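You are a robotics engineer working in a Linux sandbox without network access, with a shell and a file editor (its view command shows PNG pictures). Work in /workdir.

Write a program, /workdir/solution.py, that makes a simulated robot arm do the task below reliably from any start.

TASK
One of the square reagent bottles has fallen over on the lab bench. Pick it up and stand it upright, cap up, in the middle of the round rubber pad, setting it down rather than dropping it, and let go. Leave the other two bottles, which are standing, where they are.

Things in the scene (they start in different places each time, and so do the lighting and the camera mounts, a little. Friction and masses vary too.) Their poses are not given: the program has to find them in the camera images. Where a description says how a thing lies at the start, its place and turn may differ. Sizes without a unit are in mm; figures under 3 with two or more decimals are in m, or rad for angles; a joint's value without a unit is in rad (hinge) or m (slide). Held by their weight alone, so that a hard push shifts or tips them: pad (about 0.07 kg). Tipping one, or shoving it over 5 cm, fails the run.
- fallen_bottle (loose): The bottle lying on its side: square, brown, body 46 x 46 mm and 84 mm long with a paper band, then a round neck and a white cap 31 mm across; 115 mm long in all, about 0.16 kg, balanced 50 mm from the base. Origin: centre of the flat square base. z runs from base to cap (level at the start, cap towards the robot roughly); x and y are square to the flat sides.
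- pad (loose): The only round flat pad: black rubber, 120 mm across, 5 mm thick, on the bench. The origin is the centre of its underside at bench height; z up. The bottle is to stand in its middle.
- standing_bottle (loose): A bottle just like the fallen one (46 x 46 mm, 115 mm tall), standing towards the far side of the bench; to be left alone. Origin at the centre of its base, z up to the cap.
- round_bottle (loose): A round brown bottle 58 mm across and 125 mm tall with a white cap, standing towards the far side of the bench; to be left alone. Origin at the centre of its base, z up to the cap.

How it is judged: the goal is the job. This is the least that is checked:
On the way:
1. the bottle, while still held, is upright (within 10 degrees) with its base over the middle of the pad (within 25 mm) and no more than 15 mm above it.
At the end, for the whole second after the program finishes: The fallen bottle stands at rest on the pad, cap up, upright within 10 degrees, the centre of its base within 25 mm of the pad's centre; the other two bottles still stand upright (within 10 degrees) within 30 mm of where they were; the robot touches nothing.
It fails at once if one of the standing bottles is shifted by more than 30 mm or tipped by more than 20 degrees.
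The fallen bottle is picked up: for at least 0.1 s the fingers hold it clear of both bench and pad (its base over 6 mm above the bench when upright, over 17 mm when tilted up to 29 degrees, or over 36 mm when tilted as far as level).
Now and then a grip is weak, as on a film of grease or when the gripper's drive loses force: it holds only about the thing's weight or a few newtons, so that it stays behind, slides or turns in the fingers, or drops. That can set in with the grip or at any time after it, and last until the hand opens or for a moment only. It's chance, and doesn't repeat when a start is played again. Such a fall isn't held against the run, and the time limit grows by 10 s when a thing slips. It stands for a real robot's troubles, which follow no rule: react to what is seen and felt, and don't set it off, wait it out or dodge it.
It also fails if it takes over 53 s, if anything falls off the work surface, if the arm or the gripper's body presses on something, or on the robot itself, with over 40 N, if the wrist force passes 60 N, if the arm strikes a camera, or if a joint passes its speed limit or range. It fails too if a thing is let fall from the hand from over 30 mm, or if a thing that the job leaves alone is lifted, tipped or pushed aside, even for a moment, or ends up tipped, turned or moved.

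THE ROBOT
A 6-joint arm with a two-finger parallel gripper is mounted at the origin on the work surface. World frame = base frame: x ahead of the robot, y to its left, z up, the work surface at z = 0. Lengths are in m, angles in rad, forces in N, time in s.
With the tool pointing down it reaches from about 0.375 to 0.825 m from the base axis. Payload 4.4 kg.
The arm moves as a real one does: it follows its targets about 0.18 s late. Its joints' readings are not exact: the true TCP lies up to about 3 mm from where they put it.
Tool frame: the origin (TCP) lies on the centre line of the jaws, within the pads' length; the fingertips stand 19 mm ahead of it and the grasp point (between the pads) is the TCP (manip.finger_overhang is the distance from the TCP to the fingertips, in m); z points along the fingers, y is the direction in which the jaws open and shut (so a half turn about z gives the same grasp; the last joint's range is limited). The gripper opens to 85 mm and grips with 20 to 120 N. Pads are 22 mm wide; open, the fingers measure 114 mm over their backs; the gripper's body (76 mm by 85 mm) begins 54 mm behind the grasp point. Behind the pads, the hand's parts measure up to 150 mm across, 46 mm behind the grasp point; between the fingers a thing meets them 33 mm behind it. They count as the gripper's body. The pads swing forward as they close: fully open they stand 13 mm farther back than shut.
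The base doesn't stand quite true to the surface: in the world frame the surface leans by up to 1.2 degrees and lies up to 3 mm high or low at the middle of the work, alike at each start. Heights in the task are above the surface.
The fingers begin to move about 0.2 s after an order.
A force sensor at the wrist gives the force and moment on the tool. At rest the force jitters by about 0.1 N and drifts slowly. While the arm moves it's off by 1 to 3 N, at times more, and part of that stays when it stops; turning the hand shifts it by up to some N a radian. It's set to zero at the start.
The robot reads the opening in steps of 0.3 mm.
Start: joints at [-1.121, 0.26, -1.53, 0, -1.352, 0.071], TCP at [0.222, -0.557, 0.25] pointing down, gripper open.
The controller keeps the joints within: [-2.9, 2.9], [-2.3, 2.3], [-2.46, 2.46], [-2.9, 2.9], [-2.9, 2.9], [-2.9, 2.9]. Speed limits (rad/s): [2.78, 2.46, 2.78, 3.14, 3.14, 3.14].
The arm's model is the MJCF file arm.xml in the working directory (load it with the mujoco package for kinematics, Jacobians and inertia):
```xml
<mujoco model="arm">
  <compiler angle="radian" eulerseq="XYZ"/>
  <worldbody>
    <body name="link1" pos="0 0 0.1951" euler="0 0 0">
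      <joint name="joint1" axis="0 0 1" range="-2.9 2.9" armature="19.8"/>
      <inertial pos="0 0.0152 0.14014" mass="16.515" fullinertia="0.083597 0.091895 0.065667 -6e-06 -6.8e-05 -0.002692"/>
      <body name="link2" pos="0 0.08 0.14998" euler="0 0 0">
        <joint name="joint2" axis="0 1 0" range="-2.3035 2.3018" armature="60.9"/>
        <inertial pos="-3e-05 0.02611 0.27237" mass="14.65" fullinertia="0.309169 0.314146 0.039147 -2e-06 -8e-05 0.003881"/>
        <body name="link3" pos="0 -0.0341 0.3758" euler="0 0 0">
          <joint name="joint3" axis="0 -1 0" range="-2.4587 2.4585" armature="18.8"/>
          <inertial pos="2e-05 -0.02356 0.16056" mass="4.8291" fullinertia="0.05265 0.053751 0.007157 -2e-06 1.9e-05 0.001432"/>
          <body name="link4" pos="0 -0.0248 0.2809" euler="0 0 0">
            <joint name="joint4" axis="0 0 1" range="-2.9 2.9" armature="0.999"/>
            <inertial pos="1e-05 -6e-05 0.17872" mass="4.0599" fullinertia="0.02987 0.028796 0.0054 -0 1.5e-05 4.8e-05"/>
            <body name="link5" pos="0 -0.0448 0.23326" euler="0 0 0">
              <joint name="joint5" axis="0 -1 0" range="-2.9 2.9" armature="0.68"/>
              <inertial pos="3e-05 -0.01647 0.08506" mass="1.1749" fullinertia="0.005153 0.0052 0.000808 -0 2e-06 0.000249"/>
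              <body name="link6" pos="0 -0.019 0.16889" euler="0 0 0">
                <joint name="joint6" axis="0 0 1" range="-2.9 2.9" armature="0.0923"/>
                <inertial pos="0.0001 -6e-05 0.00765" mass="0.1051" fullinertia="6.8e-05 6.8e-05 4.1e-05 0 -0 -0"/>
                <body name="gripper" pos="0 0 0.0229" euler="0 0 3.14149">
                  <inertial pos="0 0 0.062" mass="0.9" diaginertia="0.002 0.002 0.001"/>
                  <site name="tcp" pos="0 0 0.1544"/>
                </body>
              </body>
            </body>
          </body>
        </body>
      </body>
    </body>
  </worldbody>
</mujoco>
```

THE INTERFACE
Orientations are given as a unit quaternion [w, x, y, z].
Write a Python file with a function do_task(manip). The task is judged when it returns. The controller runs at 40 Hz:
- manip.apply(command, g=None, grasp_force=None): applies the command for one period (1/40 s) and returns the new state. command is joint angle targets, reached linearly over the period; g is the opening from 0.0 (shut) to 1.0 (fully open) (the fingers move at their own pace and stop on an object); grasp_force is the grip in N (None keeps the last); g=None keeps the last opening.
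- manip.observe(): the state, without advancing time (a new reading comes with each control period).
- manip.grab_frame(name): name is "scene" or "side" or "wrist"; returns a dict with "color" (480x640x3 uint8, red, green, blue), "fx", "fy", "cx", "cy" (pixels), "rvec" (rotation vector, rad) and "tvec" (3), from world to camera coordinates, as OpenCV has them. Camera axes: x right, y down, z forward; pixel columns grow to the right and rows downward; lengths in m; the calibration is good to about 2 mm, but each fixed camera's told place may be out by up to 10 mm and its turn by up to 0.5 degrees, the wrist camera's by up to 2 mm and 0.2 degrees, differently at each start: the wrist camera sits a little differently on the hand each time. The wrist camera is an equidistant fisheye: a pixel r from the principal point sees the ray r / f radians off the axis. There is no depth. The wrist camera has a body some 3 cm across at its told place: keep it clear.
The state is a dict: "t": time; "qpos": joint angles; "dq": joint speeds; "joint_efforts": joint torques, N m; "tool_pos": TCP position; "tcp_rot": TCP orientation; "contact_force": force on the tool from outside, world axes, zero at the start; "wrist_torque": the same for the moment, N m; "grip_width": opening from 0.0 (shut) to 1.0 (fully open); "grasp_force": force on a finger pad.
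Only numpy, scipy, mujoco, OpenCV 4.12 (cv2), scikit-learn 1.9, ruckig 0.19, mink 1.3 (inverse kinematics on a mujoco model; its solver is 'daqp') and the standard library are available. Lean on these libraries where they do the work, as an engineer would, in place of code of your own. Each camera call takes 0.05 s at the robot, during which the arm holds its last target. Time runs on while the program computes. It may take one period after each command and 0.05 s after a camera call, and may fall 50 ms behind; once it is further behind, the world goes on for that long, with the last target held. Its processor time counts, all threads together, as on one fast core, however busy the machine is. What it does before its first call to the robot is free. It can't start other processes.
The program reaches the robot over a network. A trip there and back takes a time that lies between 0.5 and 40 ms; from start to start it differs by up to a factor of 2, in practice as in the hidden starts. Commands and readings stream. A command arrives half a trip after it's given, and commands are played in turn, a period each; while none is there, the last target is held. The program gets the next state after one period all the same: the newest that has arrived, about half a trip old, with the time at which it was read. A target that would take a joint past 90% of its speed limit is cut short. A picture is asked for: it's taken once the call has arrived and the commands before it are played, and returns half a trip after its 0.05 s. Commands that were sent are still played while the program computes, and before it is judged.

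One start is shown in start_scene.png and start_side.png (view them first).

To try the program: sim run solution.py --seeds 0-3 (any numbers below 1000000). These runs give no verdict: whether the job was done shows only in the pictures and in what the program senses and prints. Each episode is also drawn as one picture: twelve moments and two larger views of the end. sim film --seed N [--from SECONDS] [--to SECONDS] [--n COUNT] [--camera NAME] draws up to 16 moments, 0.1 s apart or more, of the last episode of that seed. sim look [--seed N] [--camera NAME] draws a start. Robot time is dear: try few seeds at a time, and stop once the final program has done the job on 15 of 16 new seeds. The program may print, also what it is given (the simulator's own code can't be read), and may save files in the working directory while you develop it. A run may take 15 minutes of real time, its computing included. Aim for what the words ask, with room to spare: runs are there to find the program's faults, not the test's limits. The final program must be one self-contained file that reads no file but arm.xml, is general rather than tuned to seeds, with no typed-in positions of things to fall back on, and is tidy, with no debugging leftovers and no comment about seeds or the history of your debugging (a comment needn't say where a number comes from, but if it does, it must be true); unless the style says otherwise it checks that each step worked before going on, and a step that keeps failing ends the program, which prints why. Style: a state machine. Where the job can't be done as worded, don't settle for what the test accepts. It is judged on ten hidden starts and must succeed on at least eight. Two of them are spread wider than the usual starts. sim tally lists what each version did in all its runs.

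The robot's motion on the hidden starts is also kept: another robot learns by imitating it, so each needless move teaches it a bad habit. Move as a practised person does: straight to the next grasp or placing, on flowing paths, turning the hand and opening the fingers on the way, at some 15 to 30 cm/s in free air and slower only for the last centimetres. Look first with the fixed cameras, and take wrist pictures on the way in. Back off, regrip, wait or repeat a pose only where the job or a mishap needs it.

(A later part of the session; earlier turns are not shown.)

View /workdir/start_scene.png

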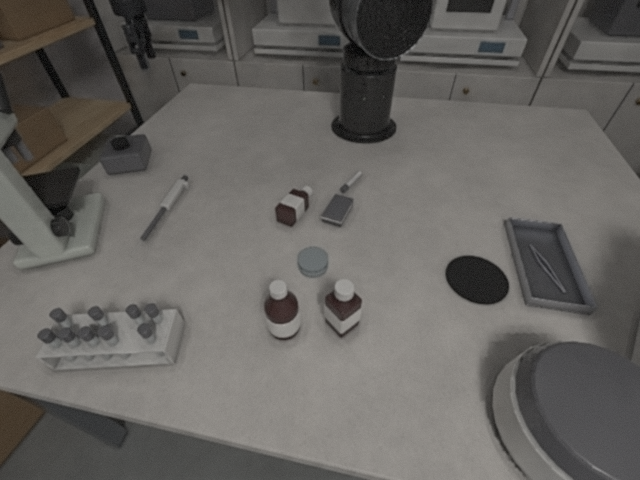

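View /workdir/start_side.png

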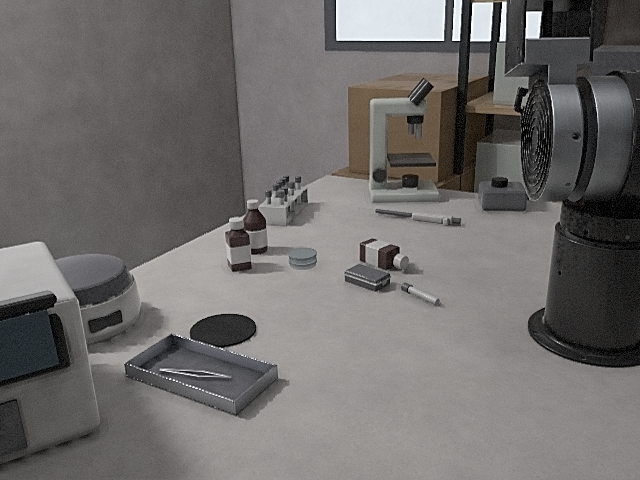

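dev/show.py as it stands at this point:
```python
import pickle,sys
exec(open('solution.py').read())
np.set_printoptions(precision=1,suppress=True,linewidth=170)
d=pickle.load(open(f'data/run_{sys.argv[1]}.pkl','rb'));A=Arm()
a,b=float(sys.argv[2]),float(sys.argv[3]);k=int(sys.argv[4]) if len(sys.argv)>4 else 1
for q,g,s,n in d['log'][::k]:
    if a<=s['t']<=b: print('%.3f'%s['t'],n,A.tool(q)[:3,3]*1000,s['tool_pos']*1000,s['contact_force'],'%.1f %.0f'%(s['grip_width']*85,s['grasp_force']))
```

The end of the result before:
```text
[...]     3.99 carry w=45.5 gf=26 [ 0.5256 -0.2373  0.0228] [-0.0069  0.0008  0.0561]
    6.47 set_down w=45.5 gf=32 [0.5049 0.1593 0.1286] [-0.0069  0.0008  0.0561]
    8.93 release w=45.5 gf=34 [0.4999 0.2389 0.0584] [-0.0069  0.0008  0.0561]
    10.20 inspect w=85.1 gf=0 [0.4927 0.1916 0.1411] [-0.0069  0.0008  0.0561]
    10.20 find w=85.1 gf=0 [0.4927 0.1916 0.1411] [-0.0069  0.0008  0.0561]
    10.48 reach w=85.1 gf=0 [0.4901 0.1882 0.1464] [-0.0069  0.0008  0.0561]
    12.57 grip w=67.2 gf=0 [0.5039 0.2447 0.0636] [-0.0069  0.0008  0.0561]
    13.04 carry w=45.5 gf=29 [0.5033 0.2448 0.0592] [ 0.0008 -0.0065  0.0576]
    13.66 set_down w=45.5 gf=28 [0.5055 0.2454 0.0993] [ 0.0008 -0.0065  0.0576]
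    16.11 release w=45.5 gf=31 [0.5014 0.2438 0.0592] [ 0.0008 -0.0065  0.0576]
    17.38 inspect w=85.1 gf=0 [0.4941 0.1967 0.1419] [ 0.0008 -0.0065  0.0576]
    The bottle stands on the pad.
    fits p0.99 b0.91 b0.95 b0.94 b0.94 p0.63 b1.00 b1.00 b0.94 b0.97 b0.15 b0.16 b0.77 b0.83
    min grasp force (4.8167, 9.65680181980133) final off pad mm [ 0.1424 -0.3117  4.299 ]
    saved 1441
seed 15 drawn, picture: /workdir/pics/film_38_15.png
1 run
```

```bash
cd /workdir; python dev/show.py 2153 11.7 12.5 3; python dev/show.py 2153 14.5 20.5 6;  python dev/show.py 1441 3.7 5.3 2; python dev/show.py 1441 12.7 13.4; python - <<'E'
import pickle
exec(open('solution.py').read())
d=pickle.load(open('data/run_2153.pkl','rb'));ims=[]
for k,(n,st,t,f) in enumerate(d['pics']):
    if n!='wrist' or not 9<t<24: continue
    v=View(f,d['mount']);im=f['color'][...,::-1].copy();F=[x[2] for x in d['fits'] if x[0]==k+1]
    if F:
      b=max(F,key=lambda x:x[3]+15*agreement([v],x[0]));print(st,t,len(F),b[1:4],agreement([v],b[0]))
      for p in v.project(bottle_outline(v,b[0])[0]): cv2.circle(im,tuple(np.rint(p).astype(int).tolist()),1,(0,255,0),-1)
    ims+=[im]
cv2.imwrite('dev/a.png',np.hstack(ims[:3]))
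E
```

View /workdir/dev/a.png

```text
11.758 grip [644.2  76.3  28.3] [642.6  74.8  28.5] [3.6 2.1 0.9] 67.2 0
11.833 grip [643.9  76.1  28.3] [642.7  74.8  28.4] [3.6 2.3 1. ] 67.2 0
11.908 grip [643.8  76.   28.3] [642.7  74.8  28.3] [3.6 2.2 0.8] 57.5 0
11.983 grip [643.7  75.9  28.3] [643.1  75.1  28.5] [-0.4 -1.3 10.4] 48.9 23
12.058 grip [643.6  75.8  28.3] [643.7  75.5  28.9] [2.4 0.9 2.4] 48.9 25
12.217 put_back [645.4  75.8  32.9] [643.7  75.6  28.8] [ 3.1 -1.2  5.2] 48.9 25
12.292 put_back [645.1  74.5  36.7] [643.7  75.6  28.8] [ 2.8 -1.3  6.2] 48.9 25
12.367 put_back [643.8  72.8  42.3] [643.7  75.6  28.8] [ 3.2 -1.2  5.2] 48.9 25
12.442 put_back [643.9  72.9  53.3] [644.3  75.7  30.2] [ 2.2  1.9 -2. ] 48.9 25
14.617 put_back [ 504.9 -111.8  147.1] [505.4 -84.8 151.8] [ 0.2  0.5 -2.5] 48.9 25
14.767 put_back [ 508.7 -130.2  147.1] [ 505.9 -102.5  151.8] [-0.6  0.7 -2.2] 48.9 25
14.917 put_back [ 514.8 -148.9  146.9] [ 508.9 -120.7  151.7] [-0.9  0.  -2.1] 48.9 25
15.067 put_back [ 523.3 -168.1  146.8] [ 514.3 -139.3  151.6] [-0.6 -0.8 -0.8] 48.9 25
15.217 put_back [ 534.3 -187.6  146.5] [ 522.2 -158.3  151.5] [-1.2 -0.5 -0.9] 48.9 25
15.367 put_back [ 547.6 -207.6  146.3] [ 532.5 -177.7  151.5] [-0.1 -1.4 -0.7] 48.9 25
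15.517 put_back [ 563.4 -228.   145.9] [ 545.2 -197.5  151.4] [-0.2 -1.8 -1.6] 48.9 25
15.667 put_back [ 581.5 -248.7  145.8] [ 560.4 -217.7  151.3] [-0.7 -2.2 -0.4] 48.9 25
15.817 put_back [ 598.6 -266.9  147.7] [ 577.9 -238.3  151.2] [ 0.3 -2.7 -1.3] 48.9 25
15.967 put_back [ 610.3 -278.9  149.2] [ 595.8 -257.4  151.1] [ 0.3 -2.9 -0.3] 48.9 25
16.117 put_back [ 615.3 -284.2  149.3] [ 609.6 -271.5  151. ] [ 1.  -3.4 -1.1] 48.9 25
16.267 put_back [ 617.  -284.5  148.8] [ 616.9 -279.   151. ] [ 0.8 -3.1 -0.9] 48.9 25
16.583 put_back [ 617.6 -284.2  149.3] [ 618.  -283.3  151.8] [ 0.5 -2.7 -1.2] 48.9 25
16.733 put_back [ 613.8 -282.7  144. ] [ 618.  -283.8  151.1] [ 0.6 -2.9 -0.6] 48.9 25
16.883 put_back [ 615.4 -282.8  136.6] [ 617.5 -283.8  149.3] [ 0.4 -2.8 -0.7] 48.9 25
17.033 put_back [ 617.  -283.1  125.4] [ 616.7 -283.6  143.1] [ 0.5 -2.5 -0.7] 48.9 25
17.183 put_back [ 617.9 -283.5  115.6] [ 616.3 -283.7  129.9] [ 0.5 -2.8 -0.5] 48.9 25
17.333 put_back [ 618.  -283.6  111. ] [ 616.6 -284.   117.9] [ 0.4 -2.8 -1.1] 48.9 25
17.483 put_back [ 617.5 -283.5  108.7] [ 617.  -284.2  111.5] [ 0.6 -2.9 -1.1] 48.9 25
17.633 put_back [ 617.5 -283.5  107.5] [ 617.3 -284.3  109.8] [ 0.5 -2.9 -1. ] 48.9 25
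17.783 put_back [ 617.6 -283.5  106.5] [ 617.5 -284.4  108.8] [ 0.5 -2.7 -0.9] 48.9 25
17.933 put_back [ 617.7 -283.5  105.4] [ 617.5 -284.4  107.4] [ 0.4 -2.9 -0.9] 48.9 25
18.083 put_back [ 617.7 -283.5  104.3] [ 617.4 -284.4  105.9] [ 0.6 -2.8 -1.1] 48.9 25
18.233 put_back [ 617.7 -283.5  103.1] [ 617.4 -284.4  104.7] [ 0.6 -3.1 -0.9] 48.9 25
18.383 put_back [ 617.7 -283.5  101.9] [ 617.4 -284.4  103.6] [ 0.5 -2.8 -0.9] 48.9 25
18.533 put_back [ 617.7 -283.5  100.7] [ 617.4 -284.4  102.5] [ 0.5 -3.1 -1. ] 48.9 25
18.683 put_back [ 617.7 -283.5   99.5] [ 617.4 -284.4  101.2] [ 0.6 -3.  -1.1] 48.9 25
18.833 put_back [ 617.7 -283.5   98.3] [ 617.5 -283.9   99.8] [ 0.6 -3.  -1.3] 48.9 25
18.983 put_back [ 617.7 -283.5   97.1] [ 617.5 -283.9   98.7] [ 0.4 -3.  -1. ] 48.9 25
19.133 put_back [ 617.7 -283.5   95.9] [ 617.5 -284.    97.5] [ 0.4 -3.  -0.9] 48.9 25
19.283 put_back [ 617.7 -283.5   94.7] [ 617.5 -284.    96.3] [ 0.2 -2.8 -0.8] 48.9 25
19.433 put_back [ 617.7 -283.5   93.5] [ 617.5 -284.    95.1] [ 0.4 -2.9 -0.6] 48.9 25
19.583 put_back [ 617.8 -283.6   92.6] [ 617.5 -284.    93.9] [ 0.7 -2.9 -0.9] 48.9 25
19.733 put_back [ 617.8 -283.6   92.3] [ 617.6 -283.8   92.8] [ 0.7 -2.7 -1.1] 48.9 25
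19.883 put_back [ 617.7 -283.5   92.1] [ 617.8 -283.3   92.3] [ 0.5 -3.2 -1.1] 48.9 25
20.033 put_back [ 617.7 -283.5   92.1] [ 617.8 -283.3   92.2] [ 0.4 -3.  -0.8] 48.9 25
20.183 back_off [ 617.7 -283.5   92.2] [ 617.9 -283.3   92.2] [ 0.4 -2.9 -1. ] 48.9 25
20.333 back_off [ 617.7 -283.5   92.2] [ 617.9 -283.3   92.2] [ 0.4 -2.9  1. ] 58.2 0
20.483 back_off [ 620.8 -284.5   97.8] [ 617.9 -283.3   92.2] [ 0.3 -3.   0.7] 67.2 0
3.717 grip [ 524.4 -236.5   20.7] [ 525.3 -237.1   22.6] [-3.5 -0.5 -0.7] 67.2 0
3.767 grip [ 524.4 -236.5   20.9] [ 525.4 -237.2   22.6] [-3.3 -0.5 -0.8] 65.8 0
3.817 grip [ 524.4 -236.5   21.1] [ 525.4 -237.2   22.7] [-3.4 -0.6 -0.9] 58.9 0
3.867 grip [ 524.4 -236.5   21.2] [ 525.5 -237.2   22.7] [-3.6 -0.8 -0.9] 51.7 0
3.917 grip [ 524.5 -236.5   21.3] [ 525.6 -237.3   22.8] [-6.1  0.9  9.4] 45.5 25
3.967 grip [ 524.5 -236.5   21.4] [ 525.6 -237.3   22.8] [-4.2 -0.7 11.4] 45.5 26
4.017 carry [ 524.5 -236.5   21.5] [ 525.6 -237.3   22.8] [-4.3 -1.  11.4] 45.5 26
4.067 carry [ 525.6 -237.3   25.5] [ 525.6 -237.3   22.8] [-4.4 -0.8 11.5] 45.5 26
4.117 carry [ 524.1 -236.6   26.8] [ 525.6 -237.3   22.8] [-4.2 -0.9 11.5] 45.5 26
4.167 carry [ 522.8 -236.2   29. ] [ 525.6 -237.3   22.8] [-4.3 -1.  11.1] 45.5 26
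4.217 carry [ 523.5 -237.    34.8] [ 525.6 -237.3   22.8] [-2.8 -0.7  1.3] 45.5 26
4.267 carry [ 524.4 -237.2   42.4] [ 525.9 -237.5   23.5] [-3.6 -0.7 -2.6] 45.5 27
4.317 carry [ 524.8 -236.5   50.8] [ 526.9 -238.2   25.7] [-3.1 -1.  -3. ] 45.5 27
4.367 carry [ 524.8 -235.9   60.6] [ 527.3 -238.7   29.1] [-2.3 -1.6 -2.8] 45.5 27
4.417 carry [ 524.4 -235.3   70.8] [ 526.4 -238.    33.7] [-2.9 -1.1 -3.2] 45.5 27
4.467 carry [ 523.8 -234.2   81. ] [ 525.5 -237.5   40.3] [-3.4 -0.7 -3. ] 45.5 27
4.517 carry [ 523.  -232.3   90.9] [ 525.4 -237.3   48.9] [-3.8 -1.1 -3.1] 45.5 27
4.567 carry [ 522.2 -229.4   99.9] [ 525.7 -237.    59. ] [-3.2 -0.8 -3.4] 45.5 27
4.617 carry [ 521.1 -225.1  107.5] [ 526.1 -236.5   70. ] [-2.9 -1.1 -2.4] 45.5 27
4.667 carry [ 519.9 -219.6  113. ] [ 526.5 -235.6   81.3] [-2.7 -1.4 -2.4] 45.5 27
4.717 carry [ 518.8 -212.8  116.7] [ 526.7 -233.9   92.3] [-2.5 -0.7 -1.9] 45.5 28
4.767 carry [ 518.1 -204.8  119.3] [ 526.8 -231.3  102.5] [-2.5 -1.  -1.6] 45.5 14
4.817 carry [ 517.7 -195.6  121.4] [ 526.6 -227.4  111.1] [-2.7 -1.2 -1.4] 45.8 10
4.867 carry [ 517.5 -185.3  122.9] [ 526.2 -222.1  117.8] [-2.5 -1.6 -1.6] 45.5 32
4.917 carry [ 517.5 -174.   124.2] [ 525.5 -215.6  122.7] [-1.8 -1.  -1.6] 45.5 32
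4.967 carry [ 517.3 -162.2  125.3] [ 524.2 -208.4  125.7] [-2.1 -1.5 -1.6] 45.5 32
5.017 carry [ 517.  -150.   125.8] [ 522.9 -200.   127.3] [-2.  -1.4 -0.6] 45.5 32
5.067 carry [ 516.5 -137.7  126.1] [ 522.2 -189.8  128.4] [-3.  -1.2 -0.9] 45.5 32
5.117 carry [ 515.9 -125.4  126.2] [ 521.6 -178.6  129. ] [-2.9 -1.3 -1.3] 45.5 32
5.167 carry [ 515.3 -112.9  126.3] [ 521.  -166.9  129.3] [-2.  -0.6 -1.3] 45.5 32
5.217 carry [ 514.7 -100.5  126.4] [ 520.4 -155.   129.6] [-2.3 -0.8 -1.9] 45.5 32
5.267 carry [514.1 -88.1 126.4] [ 519.8 -142.8  129.8] [-2.3 -0.7 -1.3] 45.5 32
12.717 grip [502.4 245.2  57.8] [503.5 244.8  60.3] [ 1.1 -2.2  1.7] 67.2 0
12.742 grip [502.4 245.2  57.9] [503.5 244.8  60. ] [ 1.2 -2.1  1.9] 67.2 0
12.767 grip [502.4 245.3  57.9] [503.5 244.8  59.9] [ 1.  -2.2  1.7] 67.2 0
12.792 grip [502.5 245.3  57.9] [503.5 244.8  59.7] [ 1.1 -1.9  1.7] 67.2 0
12.817 grip [502.5 245.3  58. ] [503.4 244.8  59.6] [ 1.3 -1.9  1.7] 65.8 0
12.842 grip [502.5 245.3  58. ] [503.4 244.8  59.5] [ 0.9 -2.2  1.6] 62.3 0
12.867 grip [502.5 245.3  58.1] [503.4 244.8  59.5] [ 1.  -2.1  1.7] 58.9 0
12.892 grip [502.5 245.4  58.1] [503.4 244.8  59.4] [ 1.  -2.1  1.6] 55.1 0
12.917 grip [502.5 245.4  58.2] [503.4 244.8  59.3] [ 0.9 -2.2  1.8] 51.7 0
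12.942 grip [502.5 245.4  58.2] [503.4 244.8  59.3] [-1.6 -2.1  3.7] 47.9 1
12.967 grip [502.5 245.4  58.3] [503.4 244.8  59.3] [-1.3 -7.3 10.6] 45.5 29
12.992 grip [502.6 245.4  58.3] [503.3 244.8  59.3] [-1.2 -8.  14.9] 45.5 29
13.017 grip [502.6 245.4  58.3] [503.3 244.8  59.2] [-1.1 -8.6 16.8] 45.5 29
13.042 grip [502.6 245.4  58.4] [503.3 244.8  59.2] [-1.3 -8.6 17.2] 45.5 29
13.067 carry [502.6 245.4  58.4] [503.3 244.8  59.2] [-1.1 -8.5 17.1] 45.5 29
13.092 carry [502.9 245.4  59.8] [503.3 244.8  59.2] [-1.3 -8.5 17.2] 45.5 29
13.117 carry [502.9 245.5  61.6] [503.3 244.8  59.2] [-1.3 -8.6 17.3] 45.5 29
13.142 carry [501.7 245.9  62.5] [503.3 244.8  59.2] [-1.3 -8.7 17.1] 45.5 29
13.167 carry [500.3 246.4  63. ] [503.3 244.8  59.2] [-1.  -8.6 17.3] 45.5 29
13.192 carry [499.9 246.9  64.3] [503.3 244.8  59.2] [-1.3 -8.7 17.2] 45.5 29
13.217 carry [500.1 247.3  66.3] [503.3 244.8  59.2] [-1.1 -8.4 17.2] 45.5 29
13.242 carry [500.5 247.7  68.9] [503.3 244.8  59.2] [-1.1 -8.2 16.6] 45.5 29
13.267 carry [500.9 248.   72.1] [503.3 244.8  59.3] [-1.5 -6.4 10.9] 45.5 29
13.292 carry [501.1 248.1  75.3] [503.4 244.8  59.4] [ 0.6 -2.1 -0.4] 45.5 28
13.317 carry [501.2 248.   78.6] [503.7 244.8  59.9] [ 1.  -2.4  0.2] 45.5 28
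13.342 carry [501.3 247.8  82. ] [504.1 244.7  60.6] [ 0.5 -2.5 -0.2] 45.5 28
13.367 carry [501.3 247.6  85.5] [504.8 244.6  61.6] [ 0.7 -2.  -0.2] 45.5 28
13.392 carry [501.1 247.6  89.5] [505.5 244.5  63.1] [ 0.5 -2.  -0.9] 45.5 28
reach 10.6583 2 (0.5862068965517241, 34, np.float64(12.357299009945294)) 1.0
put_back 16.475 31 (0.6785714285714286, 19, np.float64(9.030029203051278)) 0.42529506629171937
reach 23.2 2 (0.8809523809523809, 37, np.float64(22.824102979042372)) 1.0
```

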